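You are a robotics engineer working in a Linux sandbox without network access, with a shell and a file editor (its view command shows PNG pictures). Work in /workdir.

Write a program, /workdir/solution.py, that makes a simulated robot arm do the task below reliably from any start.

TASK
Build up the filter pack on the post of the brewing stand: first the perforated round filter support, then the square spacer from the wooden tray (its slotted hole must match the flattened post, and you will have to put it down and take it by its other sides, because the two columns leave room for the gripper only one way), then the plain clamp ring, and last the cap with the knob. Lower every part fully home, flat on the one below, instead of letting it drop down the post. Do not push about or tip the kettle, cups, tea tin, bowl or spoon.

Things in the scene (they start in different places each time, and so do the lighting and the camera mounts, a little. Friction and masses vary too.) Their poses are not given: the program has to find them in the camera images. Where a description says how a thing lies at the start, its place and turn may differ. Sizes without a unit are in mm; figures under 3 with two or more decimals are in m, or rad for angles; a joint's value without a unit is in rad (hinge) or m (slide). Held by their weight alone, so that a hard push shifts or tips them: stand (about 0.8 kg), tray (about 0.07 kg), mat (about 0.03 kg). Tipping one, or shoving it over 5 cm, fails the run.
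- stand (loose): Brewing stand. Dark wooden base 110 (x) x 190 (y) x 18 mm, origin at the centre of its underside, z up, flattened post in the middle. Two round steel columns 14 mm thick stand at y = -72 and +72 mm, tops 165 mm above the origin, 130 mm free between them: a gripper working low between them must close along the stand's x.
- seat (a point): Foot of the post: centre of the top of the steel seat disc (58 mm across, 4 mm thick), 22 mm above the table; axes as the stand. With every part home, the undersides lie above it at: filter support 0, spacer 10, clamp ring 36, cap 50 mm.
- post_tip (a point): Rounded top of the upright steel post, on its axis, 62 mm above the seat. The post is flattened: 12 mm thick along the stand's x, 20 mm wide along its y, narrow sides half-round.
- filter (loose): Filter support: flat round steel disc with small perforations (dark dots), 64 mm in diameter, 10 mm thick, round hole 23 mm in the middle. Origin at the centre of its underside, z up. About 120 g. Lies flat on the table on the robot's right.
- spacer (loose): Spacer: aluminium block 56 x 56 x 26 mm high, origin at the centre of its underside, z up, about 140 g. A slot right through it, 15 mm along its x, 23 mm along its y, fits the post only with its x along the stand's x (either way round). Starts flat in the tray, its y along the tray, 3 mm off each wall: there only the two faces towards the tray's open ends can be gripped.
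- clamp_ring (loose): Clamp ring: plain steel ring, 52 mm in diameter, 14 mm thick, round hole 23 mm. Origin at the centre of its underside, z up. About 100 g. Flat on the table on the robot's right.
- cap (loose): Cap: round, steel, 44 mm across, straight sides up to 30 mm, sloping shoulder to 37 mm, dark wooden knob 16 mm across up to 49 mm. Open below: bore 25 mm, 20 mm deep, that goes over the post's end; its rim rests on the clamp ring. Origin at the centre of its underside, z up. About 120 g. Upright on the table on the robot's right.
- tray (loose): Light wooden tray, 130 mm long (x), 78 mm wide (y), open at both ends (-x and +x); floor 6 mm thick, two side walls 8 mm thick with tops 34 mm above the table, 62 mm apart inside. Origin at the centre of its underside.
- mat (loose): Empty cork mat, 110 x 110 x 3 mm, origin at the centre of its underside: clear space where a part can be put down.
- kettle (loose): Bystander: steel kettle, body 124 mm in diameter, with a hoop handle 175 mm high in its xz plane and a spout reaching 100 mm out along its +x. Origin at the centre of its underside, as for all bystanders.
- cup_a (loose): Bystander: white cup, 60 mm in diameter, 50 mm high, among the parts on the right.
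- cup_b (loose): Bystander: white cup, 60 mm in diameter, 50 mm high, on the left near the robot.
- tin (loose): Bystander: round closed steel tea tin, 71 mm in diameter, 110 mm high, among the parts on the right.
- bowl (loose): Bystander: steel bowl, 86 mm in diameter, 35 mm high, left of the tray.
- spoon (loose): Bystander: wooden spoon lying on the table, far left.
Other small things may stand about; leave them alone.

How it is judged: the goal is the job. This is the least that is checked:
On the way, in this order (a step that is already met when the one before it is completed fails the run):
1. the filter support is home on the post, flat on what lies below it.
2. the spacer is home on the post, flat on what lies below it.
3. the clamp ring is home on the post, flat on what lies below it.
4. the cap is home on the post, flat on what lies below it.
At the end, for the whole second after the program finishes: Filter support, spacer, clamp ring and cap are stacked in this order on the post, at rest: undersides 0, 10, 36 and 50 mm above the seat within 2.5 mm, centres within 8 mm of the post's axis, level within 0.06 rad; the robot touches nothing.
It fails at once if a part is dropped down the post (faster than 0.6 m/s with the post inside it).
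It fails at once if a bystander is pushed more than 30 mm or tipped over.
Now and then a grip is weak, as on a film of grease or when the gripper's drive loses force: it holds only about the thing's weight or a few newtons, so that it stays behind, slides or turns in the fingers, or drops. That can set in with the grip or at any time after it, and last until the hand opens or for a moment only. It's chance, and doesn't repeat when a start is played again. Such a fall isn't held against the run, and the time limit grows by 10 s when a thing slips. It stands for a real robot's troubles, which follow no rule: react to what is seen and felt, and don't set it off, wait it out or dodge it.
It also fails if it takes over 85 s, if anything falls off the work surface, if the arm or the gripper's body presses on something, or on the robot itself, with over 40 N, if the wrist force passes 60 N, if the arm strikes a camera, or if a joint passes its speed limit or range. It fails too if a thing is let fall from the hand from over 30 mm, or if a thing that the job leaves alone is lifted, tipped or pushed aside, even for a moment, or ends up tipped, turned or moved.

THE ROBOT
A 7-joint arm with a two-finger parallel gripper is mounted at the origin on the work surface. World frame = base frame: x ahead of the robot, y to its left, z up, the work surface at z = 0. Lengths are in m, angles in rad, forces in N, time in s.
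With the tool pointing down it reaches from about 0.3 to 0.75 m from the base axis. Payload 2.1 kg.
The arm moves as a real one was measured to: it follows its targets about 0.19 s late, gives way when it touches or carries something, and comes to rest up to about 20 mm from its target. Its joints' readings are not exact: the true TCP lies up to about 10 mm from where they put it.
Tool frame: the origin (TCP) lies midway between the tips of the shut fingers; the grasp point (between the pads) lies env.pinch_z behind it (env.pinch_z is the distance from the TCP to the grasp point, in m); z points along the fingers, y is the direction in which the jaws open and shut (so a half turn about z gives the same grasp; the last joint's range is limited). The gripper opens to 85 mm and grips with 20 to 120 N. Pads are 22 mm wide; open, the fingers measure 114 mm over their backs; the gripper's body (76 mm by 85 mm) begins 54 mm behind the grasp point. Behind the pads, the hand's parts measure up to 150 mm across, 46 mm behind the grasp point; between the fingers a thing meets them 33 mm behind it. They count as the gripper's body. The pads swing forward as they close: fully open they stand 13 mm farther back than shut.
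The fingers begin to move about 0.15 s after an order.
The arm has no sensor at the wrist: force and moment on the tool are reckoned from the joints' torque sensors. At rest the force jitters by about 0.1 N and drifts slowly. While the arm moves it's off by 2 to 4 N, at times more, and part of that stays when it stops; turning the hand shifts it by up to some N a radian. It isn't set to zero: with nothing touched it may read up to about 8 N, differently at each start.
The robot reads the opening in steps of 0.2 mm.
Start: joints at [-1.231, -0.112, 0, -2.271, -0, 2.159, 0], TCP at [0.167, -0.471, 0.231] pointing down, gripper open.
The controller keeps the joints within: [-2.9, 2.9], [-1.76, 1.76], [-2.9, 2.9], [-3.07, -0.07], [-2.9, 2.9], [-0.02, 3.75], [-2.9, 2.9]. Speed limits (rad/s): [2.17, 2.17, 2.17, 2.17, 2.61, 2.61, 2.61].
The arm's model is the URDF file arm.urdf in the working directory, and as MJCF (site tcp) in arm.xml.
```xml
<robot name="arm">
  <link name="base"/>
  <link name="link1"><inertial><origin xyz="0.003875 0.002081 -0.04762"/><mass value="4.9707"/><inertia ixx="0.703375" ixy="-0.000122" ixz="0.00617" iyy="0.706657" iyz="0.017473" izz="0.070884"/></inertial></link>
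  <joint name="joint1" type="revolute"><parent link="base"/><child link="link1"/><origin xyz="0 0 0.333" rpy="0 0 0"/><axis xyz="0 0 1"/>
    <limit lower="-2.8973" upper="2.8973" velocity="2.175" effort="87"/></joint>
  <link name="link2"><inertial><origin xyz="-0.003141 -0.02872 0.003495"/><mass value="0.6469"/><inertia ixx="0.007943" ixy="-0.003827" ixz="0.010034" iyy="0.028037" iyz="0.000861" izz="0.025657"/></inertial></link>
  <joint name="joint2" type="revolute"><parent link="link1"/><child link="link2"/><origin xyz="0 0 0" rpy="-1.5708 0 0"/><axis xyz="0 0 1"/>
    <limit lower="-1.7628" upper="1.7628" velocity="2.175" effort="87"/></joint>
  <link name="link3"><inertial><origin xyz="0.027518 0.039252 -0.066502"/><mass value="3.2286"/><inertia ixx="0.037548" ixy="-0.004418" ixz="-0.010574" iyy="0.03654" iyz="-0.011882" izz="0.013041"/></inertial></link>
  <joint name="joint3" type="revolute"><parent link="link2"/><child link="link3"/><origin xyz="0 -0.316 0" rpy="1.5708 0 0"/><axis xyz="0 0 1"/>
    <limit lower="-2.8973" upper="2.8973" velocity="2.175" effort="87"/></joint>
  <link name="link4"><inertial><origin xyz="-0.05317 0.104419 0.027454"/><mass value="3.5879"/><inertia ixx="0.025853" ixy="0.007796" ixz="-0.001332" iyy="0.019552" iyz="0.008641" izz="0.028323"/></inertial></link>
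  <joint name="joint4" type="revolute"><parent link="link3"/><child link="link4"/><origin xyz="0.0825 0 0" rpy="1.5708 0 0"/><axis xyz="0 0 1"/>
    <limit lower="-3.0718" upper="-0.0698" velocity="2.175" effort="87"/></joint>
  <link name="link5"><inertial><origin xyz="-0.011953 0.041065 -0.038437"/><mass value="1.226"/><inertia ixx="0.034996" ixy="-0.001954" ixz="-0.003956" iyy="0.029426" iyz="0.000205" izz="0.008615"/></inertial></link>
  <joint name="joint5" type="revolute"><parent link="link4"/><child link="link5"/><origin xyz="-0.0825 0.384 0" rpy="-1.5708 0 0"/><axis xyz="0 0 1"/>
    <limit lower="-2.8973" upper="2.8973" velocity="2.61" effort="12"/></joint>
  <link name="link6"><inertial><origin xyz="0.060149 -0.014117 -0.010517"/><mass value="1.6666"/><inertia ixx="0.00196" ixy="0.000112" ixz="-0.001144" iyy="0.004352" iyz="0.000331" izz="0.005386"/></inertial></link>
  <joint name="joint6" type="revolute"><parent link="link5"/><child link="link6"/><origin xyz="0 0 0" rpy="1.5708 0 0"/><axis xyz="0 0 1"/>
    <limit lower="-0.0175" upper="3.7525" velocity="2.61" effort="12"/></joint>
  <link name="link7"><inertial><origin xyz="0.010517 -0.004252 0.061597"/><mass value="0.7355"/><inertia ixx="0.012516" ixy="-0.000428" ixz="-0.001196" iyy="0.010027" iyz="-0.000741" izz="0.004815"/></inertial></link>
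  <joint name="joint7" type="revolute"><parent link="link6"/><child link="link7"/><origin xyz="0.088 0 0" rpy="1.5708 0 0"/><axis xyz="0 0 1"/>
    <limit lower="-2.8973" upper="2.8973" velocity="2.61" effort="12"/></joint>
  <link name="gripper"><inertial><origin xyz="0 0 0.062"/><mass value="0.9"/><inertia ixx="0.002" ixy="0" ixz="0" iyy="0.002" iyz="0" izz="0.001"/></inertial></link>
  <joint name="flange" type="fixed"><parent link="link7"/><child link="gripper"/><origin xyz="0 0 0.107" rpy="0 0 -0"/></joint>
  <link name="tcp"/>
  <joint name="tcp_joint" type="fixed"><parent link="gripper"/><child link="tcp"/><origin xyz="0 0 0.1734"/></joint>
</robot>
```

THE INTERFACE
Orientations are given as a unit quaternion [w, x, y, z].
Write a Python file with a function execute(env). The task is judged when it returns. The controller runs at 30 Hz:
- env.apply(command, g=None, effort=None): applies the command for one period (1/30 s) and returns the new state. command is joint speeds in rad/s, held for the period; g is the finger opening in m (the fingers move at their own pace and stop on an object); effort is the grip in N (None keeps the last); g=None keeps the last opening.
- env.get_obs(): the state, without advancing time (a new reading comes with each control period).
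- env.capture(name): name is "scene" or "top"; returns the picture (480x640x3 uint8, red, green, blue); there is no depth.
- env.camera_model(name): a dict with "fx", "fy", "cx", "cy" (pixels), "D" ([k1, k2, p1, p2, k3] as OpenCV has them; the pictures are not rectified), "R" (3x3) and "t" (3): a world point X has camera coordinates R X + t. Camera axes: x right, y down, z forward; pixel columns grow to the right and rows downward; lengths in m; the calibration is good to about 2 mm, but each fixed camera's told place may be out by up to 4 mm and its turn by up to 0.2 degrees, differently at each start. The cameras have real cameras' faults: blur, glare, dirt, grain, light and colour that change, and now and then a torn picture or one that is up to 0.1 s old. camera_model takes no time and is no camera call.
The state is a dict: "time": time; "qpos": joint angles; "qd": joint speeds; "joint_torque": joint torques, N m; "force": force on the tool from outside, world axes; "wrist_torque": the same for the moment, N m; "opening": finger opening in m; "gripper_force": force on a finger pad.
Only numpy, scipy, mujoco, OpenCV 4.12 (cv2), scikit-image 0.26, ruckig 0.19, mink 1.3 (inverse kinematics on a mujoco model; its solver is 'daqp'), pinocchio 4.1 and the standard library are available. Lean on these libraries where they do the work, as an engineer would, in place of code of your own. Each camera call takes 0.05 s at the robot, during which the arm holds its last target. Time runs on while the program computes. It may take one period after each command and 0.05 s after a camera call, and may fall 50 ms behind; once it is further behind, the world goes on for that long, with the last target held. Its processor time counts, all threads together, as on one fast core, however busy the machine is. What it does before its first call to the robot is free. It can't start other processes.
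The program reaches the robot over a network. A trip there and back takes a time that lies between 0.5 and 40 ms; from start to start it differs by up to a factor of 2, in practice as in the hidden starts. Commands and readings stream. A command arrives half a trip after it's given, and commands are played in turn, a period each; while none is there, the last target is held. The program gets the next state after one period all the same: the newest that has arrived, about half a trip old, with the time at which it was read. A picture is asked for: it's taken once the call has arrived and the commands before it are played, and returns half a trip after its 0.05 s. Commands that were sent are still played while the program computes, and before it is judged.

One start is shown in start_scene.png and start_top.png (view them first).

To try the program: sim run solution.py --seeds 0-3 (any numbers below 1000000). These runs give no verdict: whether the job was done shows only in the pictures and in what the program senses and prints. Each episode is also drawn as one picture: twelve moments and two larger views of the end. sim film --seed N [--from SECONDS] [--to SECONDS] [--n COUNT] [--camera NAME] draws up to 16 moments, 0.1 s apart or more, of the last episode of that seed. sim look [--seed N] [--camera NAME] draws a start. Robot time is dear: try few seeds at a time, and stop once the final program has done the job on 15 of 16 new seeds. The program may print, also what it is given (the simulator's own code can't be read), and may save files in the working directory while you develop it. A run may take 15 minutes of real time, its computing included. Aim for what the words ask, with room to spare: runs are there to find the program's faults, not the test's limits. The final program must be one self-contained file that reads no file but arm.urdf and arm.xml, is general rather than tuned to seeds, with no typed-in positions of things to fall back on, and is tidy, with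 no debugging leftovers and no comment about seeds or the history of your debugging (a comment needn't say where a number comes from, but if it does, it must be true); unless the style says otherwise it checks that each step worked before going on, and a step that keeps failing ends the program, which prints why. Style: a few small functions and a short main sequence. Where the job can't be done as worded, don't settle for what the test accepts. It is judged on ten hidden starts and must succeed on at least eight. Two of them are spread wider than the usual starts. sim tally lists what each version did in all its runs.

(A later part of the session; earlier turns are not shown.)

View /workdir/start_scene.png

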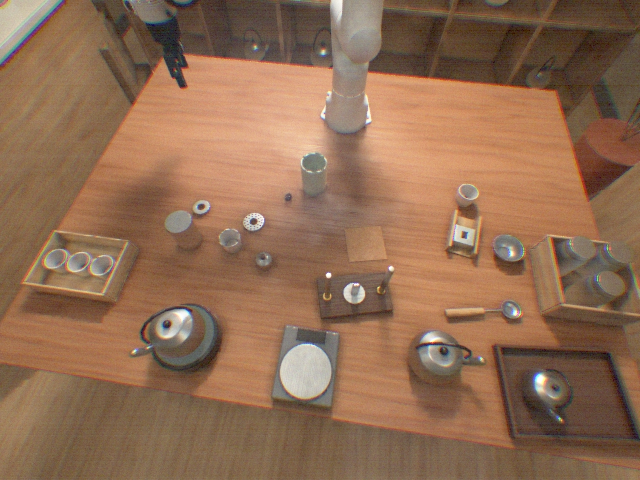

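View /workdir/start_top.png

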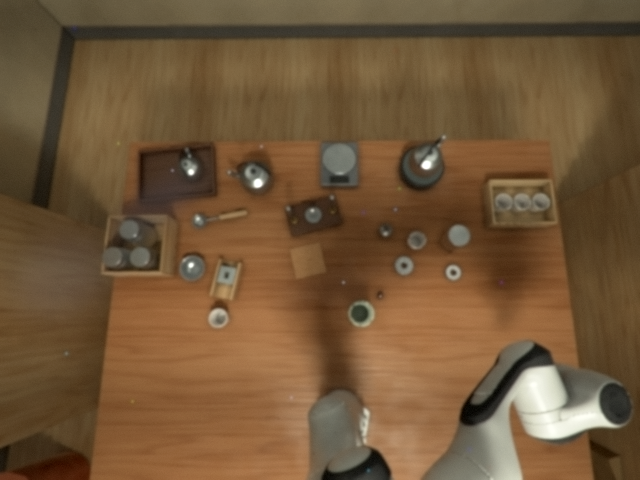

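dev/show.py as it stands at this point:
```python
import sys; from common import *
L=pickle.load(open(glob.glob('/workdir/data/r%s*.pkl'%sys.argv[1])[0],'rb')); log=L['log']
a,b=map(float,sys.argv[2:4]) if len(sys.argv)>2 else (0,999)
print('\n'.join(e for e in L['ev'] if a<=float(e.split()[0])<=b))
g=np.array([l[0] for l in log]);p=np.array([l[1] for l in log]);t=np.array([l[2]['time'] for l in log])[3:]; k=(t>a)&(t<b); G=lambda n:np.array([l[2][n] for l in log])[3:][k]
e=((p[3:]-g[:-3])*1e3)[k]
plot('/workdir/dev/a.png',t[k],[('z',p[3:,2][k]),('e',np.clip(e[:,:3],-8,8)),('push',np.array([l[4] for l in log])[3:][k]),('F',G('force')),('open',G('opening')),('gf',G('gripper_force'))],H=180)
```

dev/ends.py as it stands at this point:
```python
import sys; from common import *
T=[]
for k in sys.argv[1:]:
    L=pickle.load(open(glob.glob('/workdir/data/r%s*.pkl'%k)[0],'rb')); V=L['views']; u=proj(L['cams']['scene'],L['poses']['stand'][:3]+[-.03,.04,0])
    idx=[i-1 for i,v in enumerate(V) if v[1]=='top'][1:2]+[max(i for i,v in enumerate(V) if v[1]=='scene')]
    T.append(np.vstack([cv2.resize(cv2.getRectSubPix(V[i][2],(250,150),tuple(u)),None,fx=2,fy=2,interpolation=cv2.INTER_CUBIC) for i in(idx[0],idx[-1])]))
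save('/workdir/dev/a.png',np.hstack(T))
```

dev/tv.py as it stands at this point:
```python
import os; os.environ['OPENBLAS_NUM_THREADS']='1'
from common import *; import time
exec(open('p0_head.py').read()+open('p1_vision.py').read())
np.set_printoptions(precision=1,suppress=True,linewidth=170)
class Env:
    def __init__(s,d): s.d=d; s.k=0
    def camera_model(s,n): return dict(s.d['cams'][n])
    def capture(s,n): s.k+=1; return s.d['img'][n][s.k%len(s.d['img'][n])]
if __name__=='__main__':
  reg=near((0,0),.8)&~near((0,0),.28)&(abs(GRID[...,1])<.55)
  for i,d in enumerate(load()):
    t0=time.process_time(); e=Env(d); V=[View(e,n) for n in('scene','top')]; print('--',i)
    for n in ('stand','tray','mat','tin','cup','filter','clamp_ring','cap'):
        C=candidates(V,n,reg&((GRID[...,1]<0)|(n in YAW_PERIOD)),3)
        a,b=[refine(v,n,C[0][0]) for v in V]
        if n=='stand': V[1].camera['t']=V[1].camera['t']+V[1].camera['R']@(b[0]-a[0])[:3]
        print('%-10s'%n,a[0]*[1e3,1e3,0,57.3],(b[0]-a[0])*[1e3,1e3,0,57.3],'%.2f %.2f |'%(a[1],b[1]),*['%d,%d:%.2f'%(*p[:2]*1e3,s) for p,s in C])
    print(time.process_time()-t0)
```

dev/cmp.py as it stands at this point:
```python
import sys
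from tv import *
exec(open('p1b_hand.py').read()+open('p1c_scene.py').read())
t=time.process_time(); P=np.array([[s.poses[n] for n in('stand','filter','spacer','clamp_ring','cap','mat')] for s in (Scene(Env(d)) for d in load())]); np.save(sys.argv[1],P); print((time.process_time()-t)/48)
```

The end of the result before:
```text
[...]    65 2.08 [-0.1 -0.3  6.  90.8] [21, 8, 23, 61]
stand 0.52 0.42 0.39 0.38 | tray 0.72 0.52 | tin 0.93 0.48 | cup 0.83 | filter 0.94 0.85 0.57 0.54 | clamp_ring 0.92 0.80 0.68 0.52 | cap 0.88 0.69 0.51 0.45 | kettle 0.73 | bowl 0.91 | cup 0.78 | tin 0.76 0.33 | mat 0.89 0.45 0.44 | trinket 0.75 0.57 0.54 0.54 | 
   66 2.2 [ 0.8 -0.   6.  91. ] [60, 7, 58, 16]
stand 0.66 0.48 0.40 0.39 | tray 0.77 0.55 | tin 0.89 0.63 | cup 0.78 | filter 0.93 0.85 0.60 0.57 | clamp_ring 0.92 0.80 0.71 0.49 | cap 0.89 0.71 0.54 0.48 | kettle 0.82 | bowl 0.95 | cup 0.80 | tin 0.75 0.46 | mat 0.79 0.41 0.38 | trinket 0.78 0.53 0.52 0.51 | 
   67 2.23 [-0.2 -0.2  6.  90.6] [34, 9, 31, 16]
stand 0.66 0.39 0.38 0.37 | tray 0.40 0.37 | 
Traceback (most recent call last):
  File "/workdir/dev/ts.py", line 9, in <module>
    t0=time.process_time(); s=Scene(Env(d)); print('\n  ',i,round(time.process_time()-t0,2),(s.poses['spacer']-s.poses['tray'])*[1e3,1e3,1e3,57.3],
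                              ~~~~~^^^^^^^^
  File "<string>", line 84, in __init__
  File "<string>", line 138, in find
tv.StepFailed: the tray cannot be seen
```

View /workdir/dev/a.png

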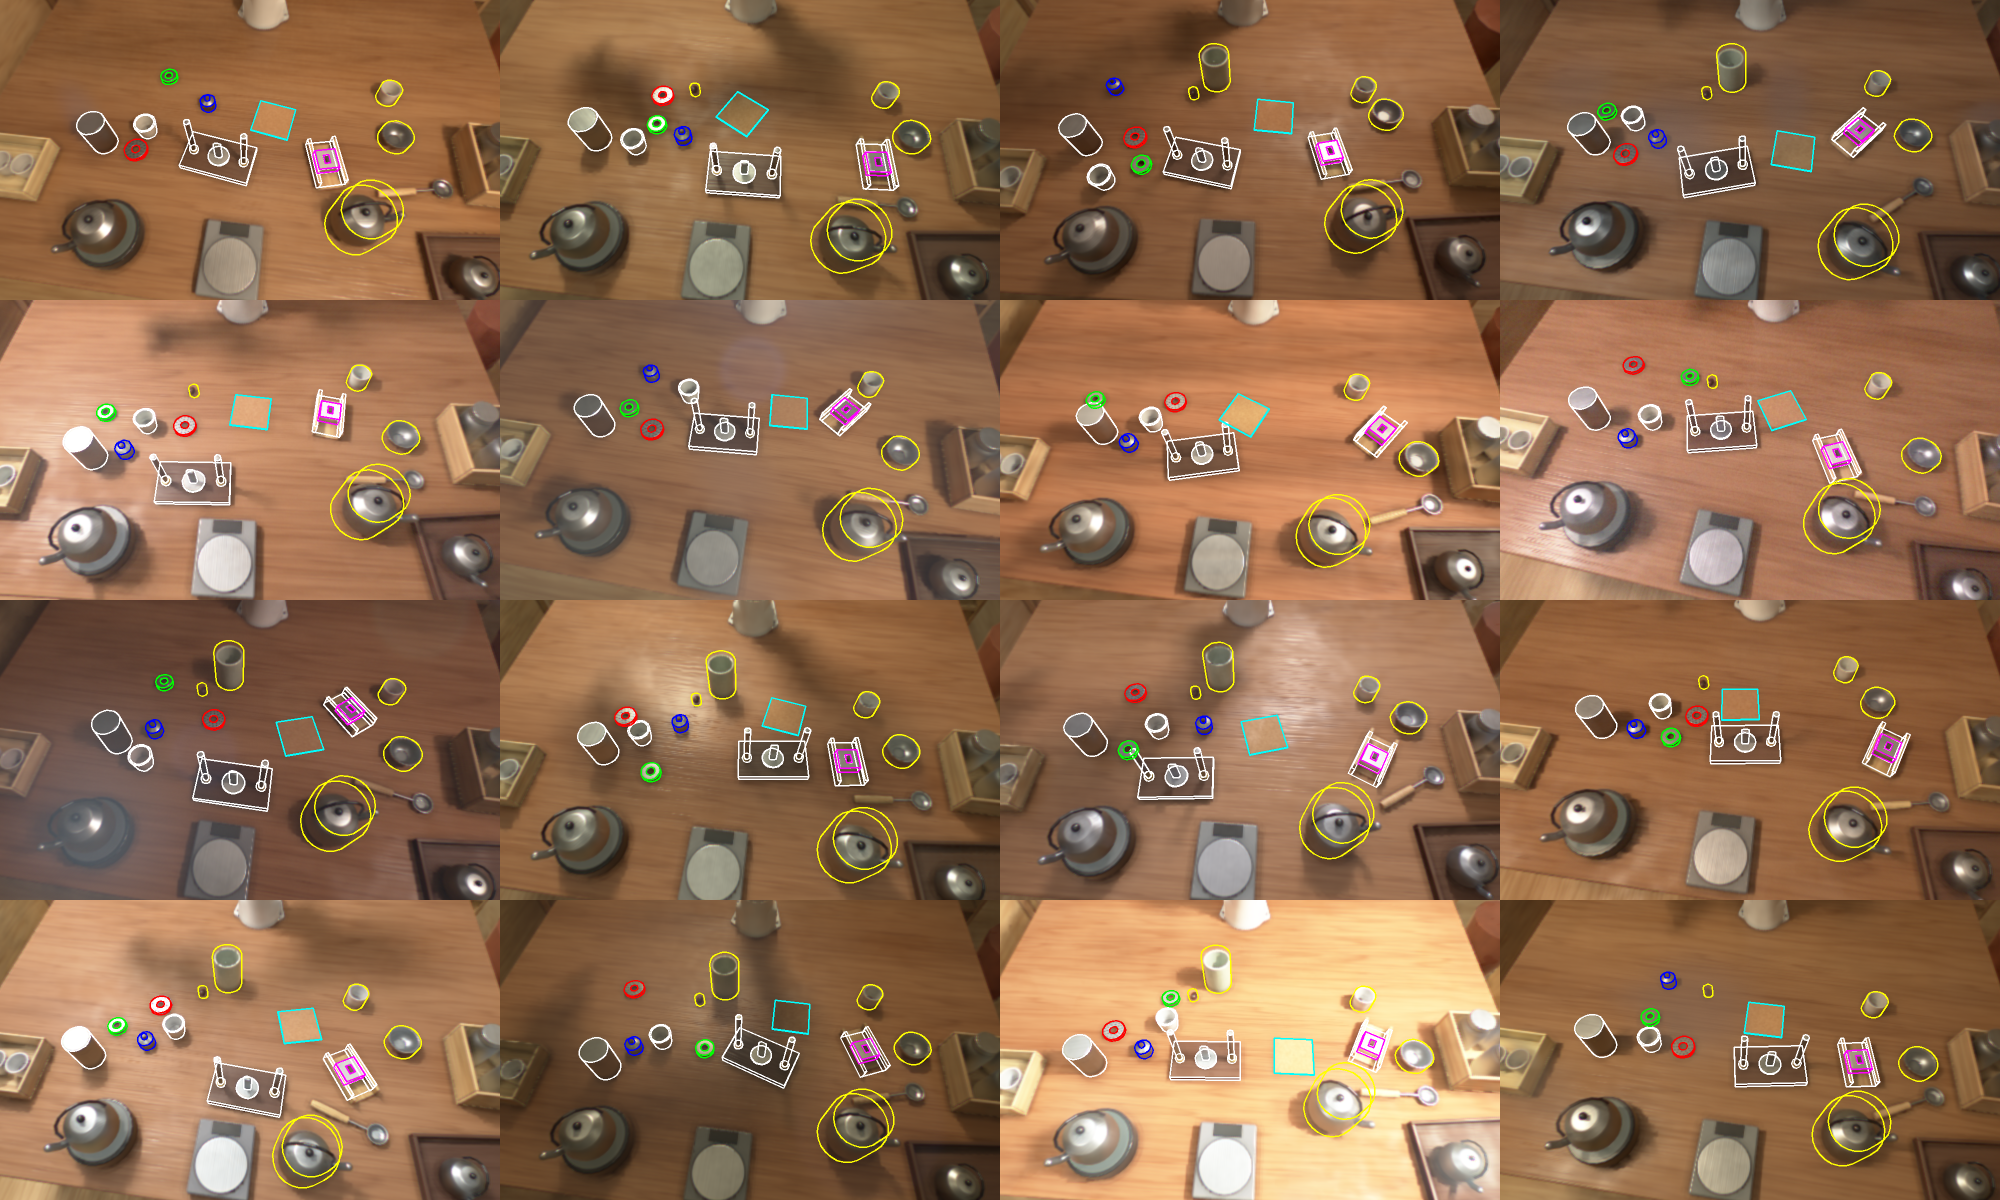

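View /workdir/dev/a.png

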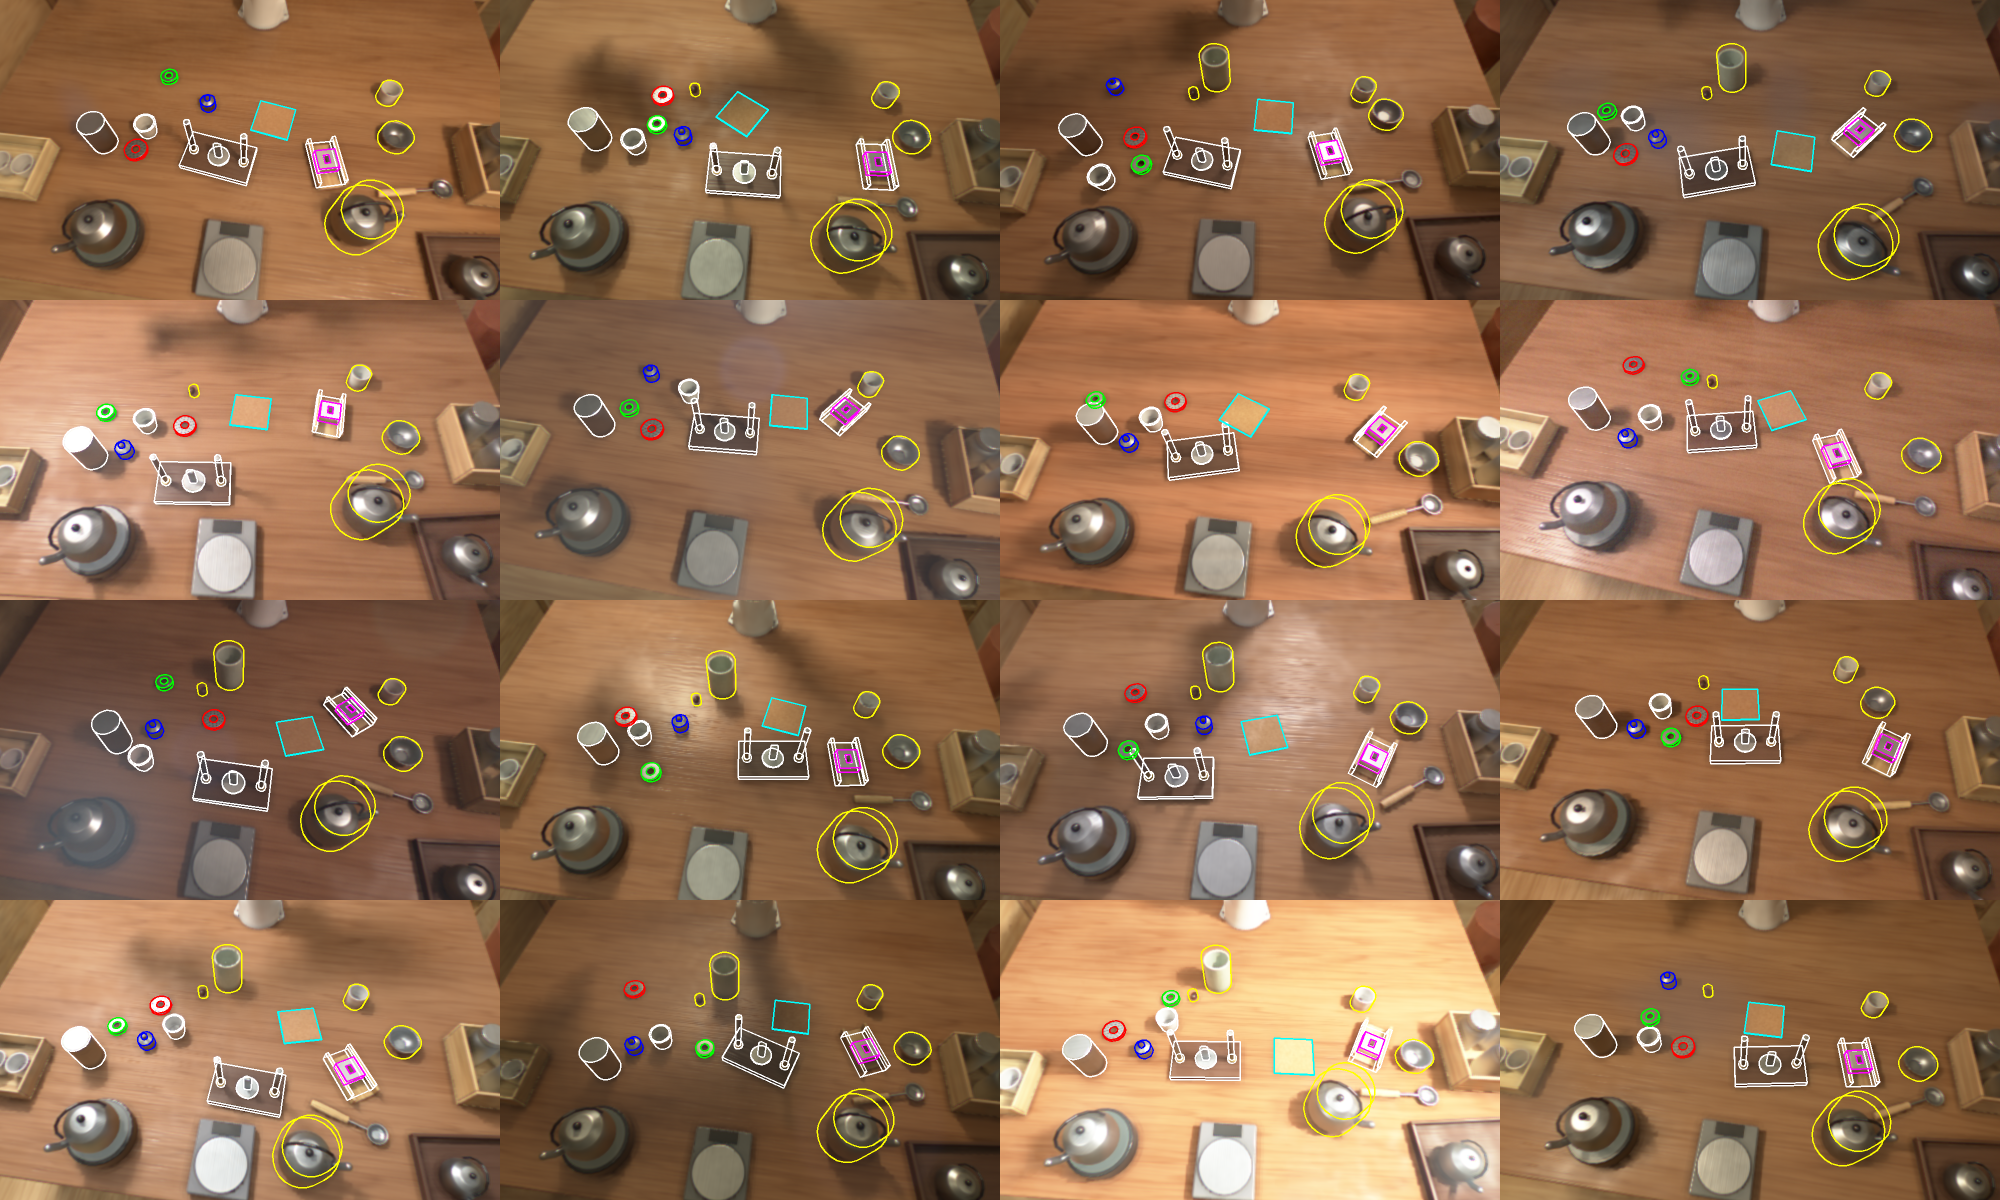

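```bash
cd /workdir; python dev/show.py 1269214 | cut -c1-150; python dev/ends.py 1269214 1892417; cd dev; cp a.png b.png; cat > t6.py <<'EOF'
import sys
from tv import *
d=load()[int(sys.argv[1])]; V=[View(Env(d),n) for n in('scene','top')]
save('a.png',np.vstack([np.hstack([v.rgb]+[np.dstack([np.clip(128+v.features[...,k]*s,0,255).astype('u1')]*3) for k,s in((1,200),(2,900))]) for v in V]))
EOF
python t6.py 68
```

View /workdir/dev/b.png

View /workdir/dev/a.png

```text
4.0 fingers 0.95
4.0 learn True [1.6 3.3]
5.2 fingers 0.83
5.2 learn True [ 0.6 -0.4]
7.3 fingers 0.90
7.3 learn True [-0.5 -0.8]
7.4 refine 8 0.71 [-0.4  0.1  0.   0.2]
7.4 refine 3 0.80 [-0.  -0.1  0.   0. ]
8.7 lower True [  638.3  -294.9   -10.8 -1439.3] floor -20.6 dev [ 0.8 -0.5  8.3  0.6]
8.7 learn True [-1.]
9.7 == straddle True open 82.1
10.3 == close 0.0036974791181303866 open 61.6
14.9 lower False [  677.6   101.3    72.  -1922.2] floor 72.3 dev [ 0.1 -0.3  4.2 -5.6]
15.6 lower False [  676.9   101.5    30.3 -1922.3] floor 30.3 dev [-0.6 -0.1  7.  -5.7]
16.2 lower True [  677.3   101.7    18.3 -1922.4] floor 10.3 dev [-0.2  0.  10.7 -5.7]
16.7 == thread True open 82.1
18.3 refine 8 0.73 [-0.5 -0.   0.   1.7]
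18.3 onpost filter 0.022 0.53
20.2 fingers 0.95
20.2 learn True [-0.5 -0.2]
20.2 refine 12 0.75 [0. 0. 0. 0.]
20.2 refine 3 0.80 [  0.4   0.3   0.  -24.3]
21.5 lower True [  478.5   263.     -3.1 -1501.4] floor -8.4 dev [ 0.9  0.8  8.5 -0.7]
21.5 learn True [0.1]
22.0 == straddle True open 73.9
22.6 == close 0.00024765636974552734 open 55.1
25.7 lower True [ 515.8  107.9    2.3 -526.9] floor -9.2 dev [ 1.9  0.4 10.3 -3.3]
26.1 == put_on_mat None open 73.9
29.2 lower True [ 516.4  107.9   -6.1 1041.4] floor -10.9 dev [ 0.6  0.1  8.9 -2.5]
29.2 learn True [0.1]
30.0 == straddle True open 73.9
30.7 == close -3.35114278637149e-05 open 55.1
33.8 lower False [ 677.7  101.5   75.8 1219.6] floor 76.0 dev [ 0.1 -0.1  4.3 -5.3]
34.4 lower False [ 677.2  101.7   44.  1219.6] floor 44.0 dev [-0.3  0.1  6.9 -5.3]
34.9 lower True [ 677.5  101.7   31.9 1219.5] floor 24.0 dev [ 0.   0.1  9.7 -5.4]
35.4 == thread True open 73.9
37.1 refine 12 0.77 [-0.4  0.   0.   3.2]
37.1 onpost spacer 0.032 0.37
39.5 fingers 0.89
39.5 learn True [ 0.6 -0.2]
39.6 refine 16 0.76 [-0.2  0.1  0.   1.3]
39.6 refine 3 0.89 [-0.  0.  0.  0.]
40.9 lower True [ 487.9 -286.4   -7.7  649.8] floor -12.9 dev [ 0.7 -0.2  8.8 -4.7]
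40.9 learn True [0.]
41.8 == straddle True open 70.0
42.4 == close 0.0008601175401914205 open 49.6
46.6 lower False [ 677.5  101.3   75.  1219.2] floor 75.1 dev [-0.  -0.3  3.5 -5.7]
46.8 lower False [ 677.5  101.3   67.9 1219.2] floor 69.1 dev [-0.  -0.3  6.9 -5.7]
47.3 lower True [ 678.1  101.5   57.  1219.2] floor 49.1 dev [ 0.6 -0.1  9.2 -5.7]
47.7 == thread True open 70.0
49.4 refine 16 0.78 [-0.4  0.   0.   3.1]
49.4 onpost clamp_ring 0.058 0.01
52.3 fingers 0.82
52.3 learn True [-0.1 -0.7]
52.4 refine 20 0.75 [-0.3  0.2  0.   0.2]
53.7 lower True [ 489.5 -464.3   -5.7  387.8] floor -10.8 dev [ 1.2 -0.4  9.7 -4.9]
53.7 learn True [0.1]
54.2 == straddle True open 61.9
54.9 == close -0.0017861560413761333 open 42.6
60.1 lower False [ 678.1  101.7   77.4 1220.6] floor 77.8 dev [ 0.6  0.1  4.9 -4.4]
60.1 lower False [ 678.1  101.7   77.4 1220.6] floor 85.8 dev [ 0.6  0.1  4.9 -4.4]
60.4 lower True [ 678.2  101.9   73.3 1220.7] floor 65.8 dev [ 0.7  0.2  8.3 -4.3]
60.8 == thread True open 61.9
62.4 refine 20 0.76 [-0.4  0.1  0.   1.3]
62.4 onpost cap 0.072 -0.32
65.8 refine 20 0.75 [0. 0. 0. 0.]
65.8 search cap 0.50 [648. 348.   0.   0.]
65.8 search cap 0.50 [648. 348.   0.   0.]
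65.8 search cap 0.27 [543. 108.   3.   0.]
65.9 search cap 0.27 [444. 279.   6.   0.]
65.9 search cap 0.54 [627.  63.  18.   0.]
65.9 onpost cap 0.072 -0.29
```

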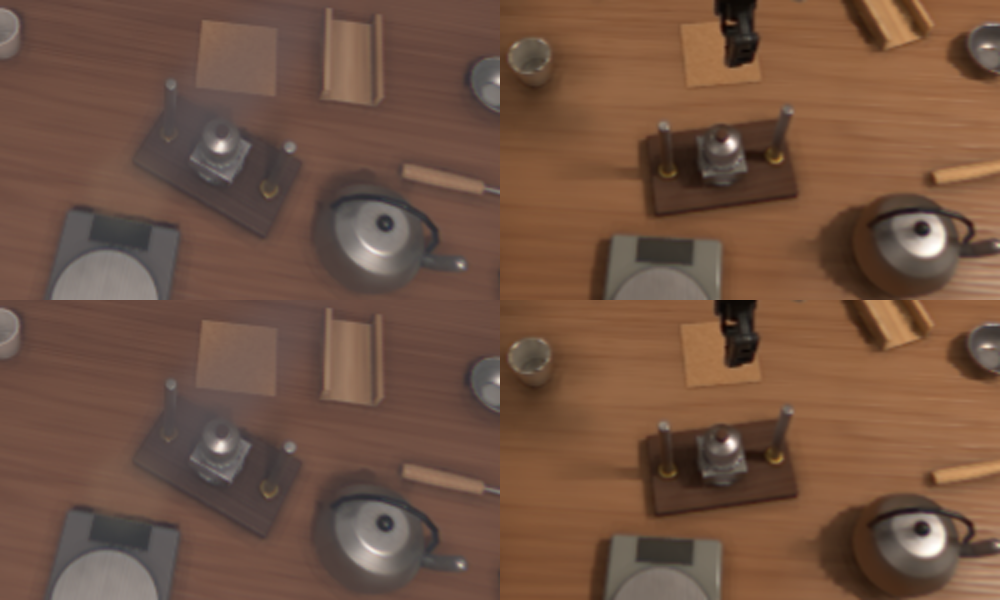

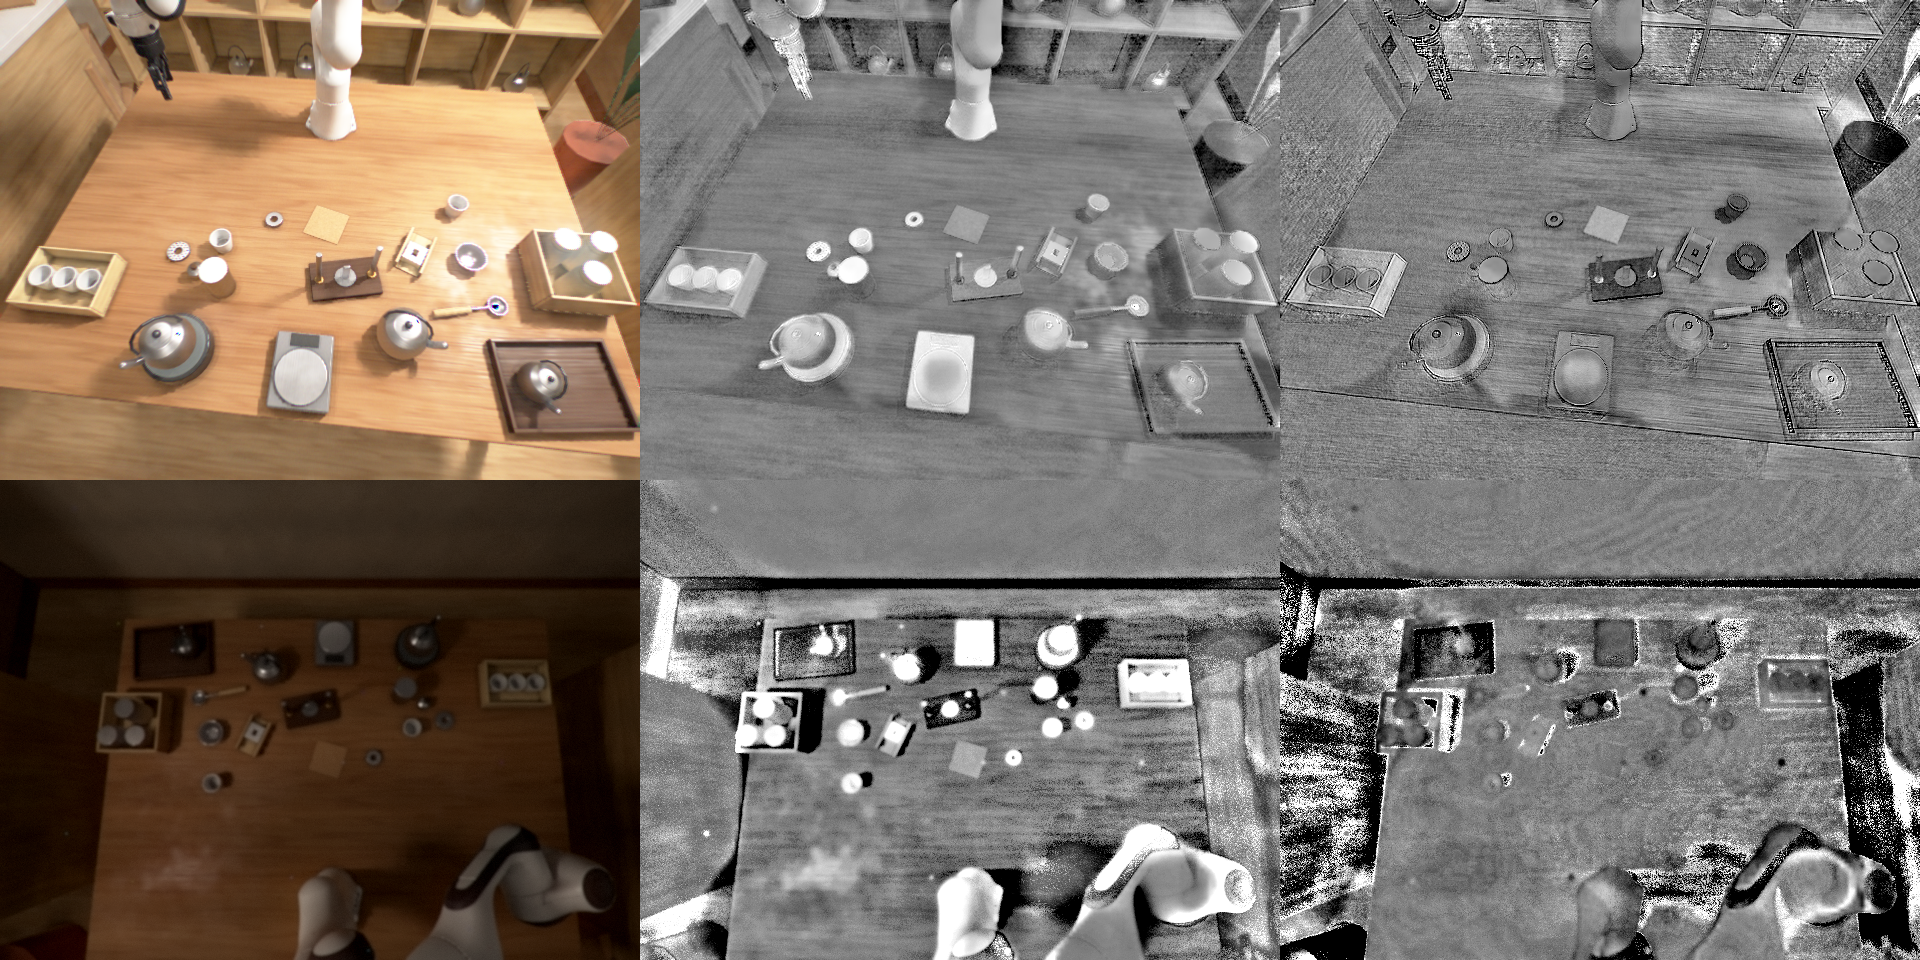

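```bash
cd /workdir/dev; cat > t7.py <<'EOF'
import sys
from tv import *
exec(open('p1b_hand.py').read()+open('p1c_scene.py').read())
def find(self, views, name, region, count=1):
    big=name in('tray','mat')
    matches = search(views, name, region, self.all_but(), count=4 if big else count)
    fits = [(score, *self.fit(views, name, pose)) for score, pose in matches]
    def sur(v,p):
        sh=posed(SHAPES[name],p); pa=Patch(v,sh,posed([[cylinder(42,22,58)]],p)+self.all_but())
        return 1-pa.residual(sh).var()/misfit(pa.ground,pa.seen).var()
    if big:
        E=[[sur(v,f[2]) for v in views] for f in fits]
        print(name,*['%.2f/%.2f'%(f[0],np.mean(e)) for f,e in zip(fits,E)],end=' | ')
        self.poses[name]=fits[np.argmax([f[0]+np.mean(e) for f,e in zip(fits,E)])][2]
    else: self.poses[name]=max(fits, key=lambda f: f[0] + 0.5 * f[1])[2]
Scene.find=find
for i,d in enumerate(load()):
    print(i,end=' '); s=Scene(Env(d)); print((s.poses['spacer']-s.poses['tray'])*[1e3,1e3,1e3,57.3])
EOF
python t7.py
```

```text
0 tray 0.67/0.39 0.42/0.04 0.37/0.08 0.32/0.07 | mat 0.66/0.46 0.42/0.05 0.38/0.03 0.37/0.08 | [-0.3  1.2  6.  89. ]
1 tray 0.69/0.66 0.43/0.07 0.40/0.09 0.37/0.24 | mat 0.85/0.79 0.48/0.20 0.44/0.03 0.43/0.28 | [ 0.3  0.3  6.  90.8]
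2 tray 0.62/0.55 0.47/0.09 0.40/0.11 0.38/0.11 | mat 0.80/0.76 0.47/0.08 0.45/0.22 0.42/0.15 | [-0.5  0.6  6.  88.2]
3 tray 0.69/0.47 0.47/0.21 0.34/0.16 0.33/0.14 | mat 0.56/0.32 0.42/0.15 0.42/0.07 0.33/0.14 | [ 1.2 -1.1  6.  88.8]
4 tray 0.65/0.26 0.40/0.18 0.40/0.32 0.31/0.03 | mat 0.81/0.64 0.44/0.13 0.38/0.14 0.34/0.07 | [-0.1  0.   6.  89.9]
5 tray 0.69/0.26 0.47/0.05 0.35/0.15 0.28/0.36 | mat 0.60/0.40 0.43/0.13 0.39/0.11 0.38/0.17 | [ 0.1 -0.1  6.  90. ]
6 tray 0.75/0.64 0.42/0.18 0.40/0.05 0.38/0.40 | mat 0.63/0.40 0.42/0.06 0.38/0.13 0.36/0.03 | [ 0.1 -0.1  6.  90.5]
7 tray 0.71/0.44 0.54/0.20 0.42/0.09 0.42/0.22 | mat 0.88/0.65 0.43/0.24 0.43/0.19 0.41/0.19 | [ 0.3  0.6  6.  89.6]
8 tray 0.60/0.26 0.52/0.20 0.41/0.12 0.39/0.10 | mat 0.90/0.84 0.47/0.16 0.43/0.21 0.43/0.25 | [-0.9 -0.7  6.  88. ]
9 tray 0.69/0.46 0.54/0.16 0.50/0.14 0.41/0.08 | mat 0.88/0.69 0.43/0.12 0.43/0.15 0.42/0.07 | [-0.2 -0.3  6.  89.4]
10 tray 0.69/0.58 0.45/0.18 0.44/0.06 0.41/0.04 | mat 0.89/0.84 0.48/0.17 0.44/0.21 0.40/0.09 | [-0.5  0.3  6.  90.4]
11 tray 0.77/0.34 0.51/0.11 0.51/0.13 0.49/0.12 | mat 0.59/0.47 0.43/0.08 0.42/0.08 0.40/0.25 | [ 0.1 -0.2  6.  90.2]
12 tray 0.79/0.42 0.57/0.08 0.56/0.17 0.54/0.07 | mat 0.88/0.84 0.52/0.23 0.46/0.38 0.45/0.14 | [ 0.6  0.3  6.  90.4]
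13 tray 0.79/0.30 0.52/0.17 0.48/0.06 0.45/0.09 | mat 0.90/0.70 0.46/0.19 0.43/0.08 0.42/0.09 | [ 0.5 -0.1  6.  91.6]
14 tray 0.69/0.58 0.54/0.05 0.39/0.07 0.31/0.33 | mat 0.81/0.46 0.41/0.09 0.40/0.03 0.39/0.05 | [-0.2 -0.1  6.  88.8]
15 tray 0.77/0.71 0.53/0.08 0.48/0.16 0.46/0.19 | mat 0.82/0.64 0.46/0.11 0.44/0.04 0.43/0.19 | [-0.   0.4  6.  90.9]
16 tray 0.70/0.32 0.49/0.18 0.49/0.19 0.35/0.34 | mat 0.81/0.86 0.44/0.26 0.44/0.27 0.42/0.14 | [ 0.1  0.3  6.  89.9]
17 tray 0.75/0.69 0.47/0.19 0.45/0.02 0.42/0.06 | mat 0.83/0.63 0.55/0.25 0.46/0.12 0.43/0.05 | [ 0.4  0.6  6.  89.9]
18 tray 0.65/0.43 0.44/0.03 0.44/0.15 0.38/0.03 | mat 0.79/0.63 0.39/0.11 0.39/0.06 0.39/0.12 | [ 0.  0.  6. 90.]
19 tray 0.74/0.28 0.54/0.08 0.47/0.08 0.45/0.03 | mat 0.82/0.72 0.46/0.14 0.44/0.15 0.44/0.19 | [ 0.6  0.3  6.  90.5]
20 tray 0.56/0.51 0.45/0.22 0.44/0.13 0.31/0.16 | mat 0.85/0.82 0.43/0.17 0.41/0.12 0.40/0.26 | [-0.3  0.3  6.  88.4]
21 tray 0.78/0.62 0.51/0.10 0.49/0.08 0.35/0.05 | mat 0.84/0.79 0.46/0.32 0.42/0.07 0.41/0.13 | [ 0.6  0.3  6.  90.2]
22 tray 0.64/0.61 0.46/0.19 0.42/0.14 0.41/0.18 | mat 0.80/0.54 0.40/0.20 0.39/0.16 0.38/0.12 | [ 0.5 -0.3  6.  90.3]
23 tray 0.74/0.58 0.50/0.04 0.49/0.03 0.48/0.08 | mat 0.77/0.72 0.44/0.06 0.44/0.07 0.42/0.28 | [-0.9 -0.8  6.  89.1]
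24 tray 0.83/0.66 0.53/0.13 0.46/0.14 0.43/0.18 | mat 0.91/0.67 0.47/0.24 0.46/0.11 0.42/0.12 | [-0.1 -0.1  6.  90. ]
25 tray 0.81/0.68 0.57/0.05 0.49/0.18 0.45/0.21 | mat 0.86/0.72 0.46/0.16 0.45/0.05 0.42/0.13 | [ 0.3  0.2  6.  90.6]
26 tray 0.72/0.44 0.54/0.05 0.44/0.12 0.35/0.08 | mat 0.85/0.70 0.50/0.26 0.50/0.03 0.44/0.14 | [-1.2 -0.7  6.  89.8]
27 tray 0.54/0.55 0.47/0.07 0.37/0.07 0.33/0.10 | mat 0.61/0.69 0.46/0.14 0.41/0.13 0.41/0.25 | [-1.  -1.7  6.  90.8]
28 tray 0.63/0.56 0.50/0.14 0.45/0.16 0.45/0.13 | mat 0.79/0.58 0.41/0.14 0.39/0.05 0.39/0.06 | [-0.4  0.1  6.  90.8]
29 tray 0.72/0.38 0.49/0.07 0.39/0.17 0.31/0.25 | mat 0.62/0.66 0.43/0.18 0.41/0.10 0.40/0.05 | [-0. -0.  6. 90.]
30 tray 0.66/0.37 0.52/0.12 0.50/0.30 0.45/0.13 | mat 0.87/0.77 0.60/0.23 0.45/0.18 0.44/0.11 | [ 0.4  0.8  6.  89.4]
31 tray 0.78/0.57 0.50/0.27 0.39/0.41 0.37/0.04 | mat 0.64/0.46 0.38/0.06 0.37/0.07 0.35/0.09 | [-0.7 -0.4  6.  89.5]
32 tray 0.69/0.61 0.42/0.07 0.39/0.14 0.30/0.42 | mat 0.69/0.48 0.46/0.15 0.38/0.11 0.36/0.09 | [-0.7 -0.4  6.  89.6]
33 tray 0.59/0.28 0.52/0.03 0.44/0.06 0.43/0.08 | mat 0.83/0.60 0.39/0.30 0.37/0.21 0.37/0.08 | [ 0.  0.  6. 90.]
34 tray 0.50/0.55 0.48/0.16 0.41/0.20 0.37/0.02 | mat 0.80/0.83 0.65/0.14 0.60/0.42 0.55/0.18 | [-2.1 -0.6  6.  90.7]
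35 tray 0.79/0.72 0.55/0.08 0.46/0.09 0.44/0.26 | mat 0.81/0.79 0.46/0.06 0.45/0.10 0.42/0.11 | [ 0.6 -0.8  6.  90.2]
36 tray 0.68/0.53 0.51/0.33 0.48/0.06 0.46/0.07 | mat 0.83/0.76 0.46/0.09 0.43/0.18 0.37/0.20 | [-1.  -0.   6.  89.2]
37 tray 0.71/0.30 0.51/0.15 0.42/0.09 0.40/0.09 | mat 0.70/0.39 0.40/0.18 0.39/0.06 0.38/0.09 | [ 0.5 -0.7  6.  89.1]
38 tray 0.72/0.50 0.52/0.31 0.42/0.11 0.39/0.14 | mat 0.84/0.66 0.44/0.11 0.40/0.07 0.40/0.12 | [ 1.3  1.2  6.  89.5]
39 tray 0.70/0.42 0.54/0.20 0.42/0.09 0.38/0.07 | mat 0.81/0.67 0.47/0.11 0.42/0.13 0.37/0.09 | [ 0.2  0.2  6.  89.6]
40 tray 0.76/0.66 0.51/0.20 0.44/0.03 0.40/0.09 | mat 0.71/0.77 0.48/0.11 0.47/0.22 0.38/0.03 | [-0.   0.8  6.  88.5]
41 tray 0.76/0.74 0.51/0.23 0.46/0.12 0.44/0.08 | mat 0.79/0.75 0.43/0.14 0.37/0.15 0.37/0.13 | [ 0.1 -0.6  6.  89.2]
42 tray 0.68/0.49 0.42/0.09 0.36/0.21 0.32/0.08 | mat 0.73/0.70 0.44/0.05 0.43/0.15 0.38/0.16 | [-0.4 -0.7  6.  89.9]
43 tray 0.72/0.37 0.53/0.04 0.52/0.10 0.46/0.21 | mat 0.81/0.56 0.49/0.35 0.46/0.20 0.44/0.07 | [-0.2  0.1  6.  89.6]
44 tray 0.70/0.54 0.44/0.22 0.39/0.10 0.31/0.04 | mat 0.49/0.36 0.36/0.17 0.32/0.04 0.30/0.12 | [-0.2  0.1  6.  89.8]
45 tray 0.78/0.75 0.49/0.15 0.47/0.05 0.42/0.25 | mat 0.82/0.69 0.48/0.15 0.45/0.17 0.44/0.16 | [ 0.6 -0.5  6.  90.8]
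46 tray 0.76/0.39 0.57/0.10 0.49/0.15 0.46/0.06 | mat 0.89/0.82 0.44/0.09 0.44/0.28 0.43/0.17 | [ 1.2 -0.2  6.  91.8]
47 tray 0.72/0.48 0.47/0.08 0.43/0.08 0.40/0.06 | mat 0.78/0.79 0.48/0.20 0.41/0.08 0.40/0.07 | [ 0.2  0.   6.  90.4]
48 tray 0.72/0.37 0.56/0.21 0.55/0.29 0.46/0.16 | mat 0.87/0.58 0.47/0.20 0.45/0.12 0.42/0.14 | [-0.9  1.1  6.  91.8]
49 tray 0.61/0.41 0.41/0.06 0.39/0.13 0.29/0.23 | mat 0.79/0.45 0.42/0.06 0.38/0.18 0.38/0.06 | [-1.  -0.8  6.  91.6]
50 tray 0.65/0.42 0.42/0.20 0.38/0.10 0.32/0.07 | mat 0.74/0.43 0.49/0.12 0.42/0.19 0.40/0.09 | [-0.5  0.   6.  89.1]
51 tray 0.63/0.34 0.53/0.12 0.41/0.08 0.35/0.04 | mat 0.81/0.70 0.51/0.30 0.45/0.11 0.44/0.17 | [ 0.4 -0.5  6.  91.1]
52 tray 0.74/0.67 0.39/0.02 0.34/0.12 0.31/0.06 | mat 0.73/0.65 0.44/0.09 0.41/0.15 0.41/0.14 | [-0.4 -0.2  6.  89.9]
53 tray 0.62/0.32 0.51/0.06 0.47/0.15 0.38/0.06 | mat 0.80/0.61 0.47/0.13 0.43/0.13 0.41/0.11 | [-0.6 -0.1  6.  89.2]
54 tray 0.64/0.34 0.53/0.12 0.46/0.10 0.39/0.24 | mat 0.79/0.68 0.53/0.25 0.39/0.06 0.39/0.26 | [ 0.   0.5  6.  89.9]
55 tray 0.65/0.48 0.45/0.19 0.44/0.08 0.39/0.07 | mat 0.77/0.75 0.50/0.08 0.42/0.17 0.37/0.07 | [-0.8 -0.7  6.  89.1]
56 tray 0.66/0.36 0.52/0.24 0.45/0.09 0.43/0.06 | mat 0.89/0.82 0.49/0.10 0.45/0.18 0.42/0.25 | [-0. -0.  6. 90.]
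57 tray 0.76/0.48 0.53/0.16 0.47/0.15 0.46/0.03 | mat 0.79/0.54 0.44/0.12 0.41/0.12 0.39/0.18 | [-0.5 -0.3  6.  91.3]
58 tray 0.68/0.50 0.50/0.09 0.42/0.05 0.42/0.08 | mat 0.79/0.53 0.51/0.16 0.42/0.23 0.40/0.09 | [ 0.7  0.3  6.  90.8]
59 tray 0.79/0.67 0.55/0.12 0.55/0.07 0.40/0.14 | mat 0.82/0.56 0.53/0.05 0.47/0.13 0.47/0.09 | [-0.2  0.1  6.  89.7]
60 tray 0.67/0.25 0.45/0.03 0.38/0.16 0.34/0.17 | mat 0.64/0.66 0.50/0.23 0.42/0.17 0.38/0.12 | [ 0.5 -0.4  6.  90.8]
61 tray 0.72/0.55 0.55/0.10 0.41/0.24 0.40/0.47 | mat 0.78/0.78 0.50/0.13 0.43/0.27 0.41/0.05 | [-0.4  0.7  6.  91.8]
62 tray 0.78/0.40 0.52/0.06 0.49/0.14 0.43/0.11 | mat 0.88/0.80 0.50/0.23 0.48/0.14 0.42/0.10 | [-0.1 -0.3  6.  89.1]
63 tray 0.66/0.38 0.47/0.08 0.46/0.05 0.43/0.08 | mat 0.55/0.30 0.44/0.09 0.39/0.05 0.39/0.08 | [-0.  -0.1  6.  89.8]
64 tray 0.56/0.29 0.51/0.14 0.42/0.05 0.38/0.26 | mat 0.88/0.89 0.58/0.20 0.44/0.16 0.43/0.01 | [ 2.1 -0.3  6.  89.3]
65 tray 0.73/0.66 0.55/0.06 0.44/0.17 0.41/0.03 | mat 0.85/0.60 0.44/0.11 0.42/0.23 0.42/0.07 | [-0.1 -0.3  6.  90.8]
66 tray 0.72/0.42 0.52/0.20 0.47/0.10 0.43/0.26 | mat 0.89/0.87 0.45/0.17 0.44/0.18 0.43/0.06 | [ 0.8 -0.   6.  91. ]
67 tray 0.77/0.54 0.55/0.13 0.40/0.19 0.30/0.15 | mat 0.79/0.68 0.41/0.21 0.38/0.07 0.36/0.16 | [-0.2 -0.2  6.  90.6]
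68 tray 0.40/0.09 0.37/0.33 0.36/0.29 0.35/0.04 | mat 0.73/0.78 0.38/0.05 0.36/0.11 0.35/0.02 | [ 1.4 -0.7  6.  88.1]
69 tray 0.80/0.47 0.51/0.09 0.41/0.13 0.36/0.11 | mat 0.84/0.73 0.52/0.09 0.52/0.20 0.46/0.10 | [ 0.6  0.   6.  91.1]
70 tray 0.75/0.23 0.52/0.23 0.45/0.05 0.35/0.08 | mat 0.91/0.85 0.44/0.15 0.43/0.11 0.41/0.18 | [-0.1 -0.4  6.  89.7]
71 tray 0.71/0.50 0.44/0.12 0.43/0.06 0.41/0.29 | mat 0.82/0.71 0.45/0.03 0.44/0.14 0.40/0.16 | [-1.2 -0.1  6.  89. ]
72 tray 0.70/0.48 0.38/0.09 0.34/0.18 0.31/0.34 | mat 0.69/0.58 0.46/0.13 0.36/0.06 0.35/0.01 | [ 0.4  0.8  6.  92.5]
73 tray 0.80/0.84 0.52/0.17 0.38/0.21 0.37/0.48 | mat 0.86/0.64 0.45/0.10 0.40/0.01 0.39/0.05 | [-0.3 -0.3  6.  91.3]
74 tray 0.72/0.63 0.51/0.23 0.49/0.09 0.49/0.07 | mat 0.86/0.86 0.53/0.23 0.44/0.14 0.40/0.17 | [-0.5  0.2  6.  89. ]
75 tray 0.76/0.40 0.50/0.19 0.47/0.27 0.45/0.11 | mat 0.82/0.70 0.46/0.17 0.40/0.01 0.40/0.16 | [ 0.  0.  6. 90.]
76 tray 0.83/0.66 0.56/0.13 0.50/0.20 0.47/0.03 | mat 0.92/0.76 0.42/0.17 0.42/0.03 0.41/0.26 | [ 0.  -0.3  6.  90.3]
77 tray 0.79/0.74 0.49/0.15 0.45/0.21 0.39/0.10 | mat 0.87/0.84 0.42/0.14 0.40/0.11 0.39/0.28 | [-1.1  0.2  6.  89.4]
78 tray 0.71/0.29 0.53/0.05 0.52/0.21 0.51/0.23 | mat 0.90/0.84 0.49/0.09 0.43/0.14 0.41/0.18 | [ 0.  0.  6. 90.]
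79 tray 0.80/0.65 0.52/0.24 0.40/0.22 0.37/0.05 | mat 0.80/0.61 0.55/0.29 0.42/0.22 0.42/0.07 | [ 0.1 -0.2  6.  89.5]
80 tray 0.69/0.60 0.49/0.13 0.44/0.06 0.37/0.13 | mat 0.89/0.83 0.43/0.11 0.43/0.10 0.40/0.18 | [-4.2 -2.1  6.  89. ]
81 tray 0.77/0.48 0.56/0.09 0.48/0.08 0.40/0.19 | mat 0.93/0.74 0.52/0.07 0.46/0.16 0.45/0.06 | [-0.9 -0.2  6.  89.1]
```

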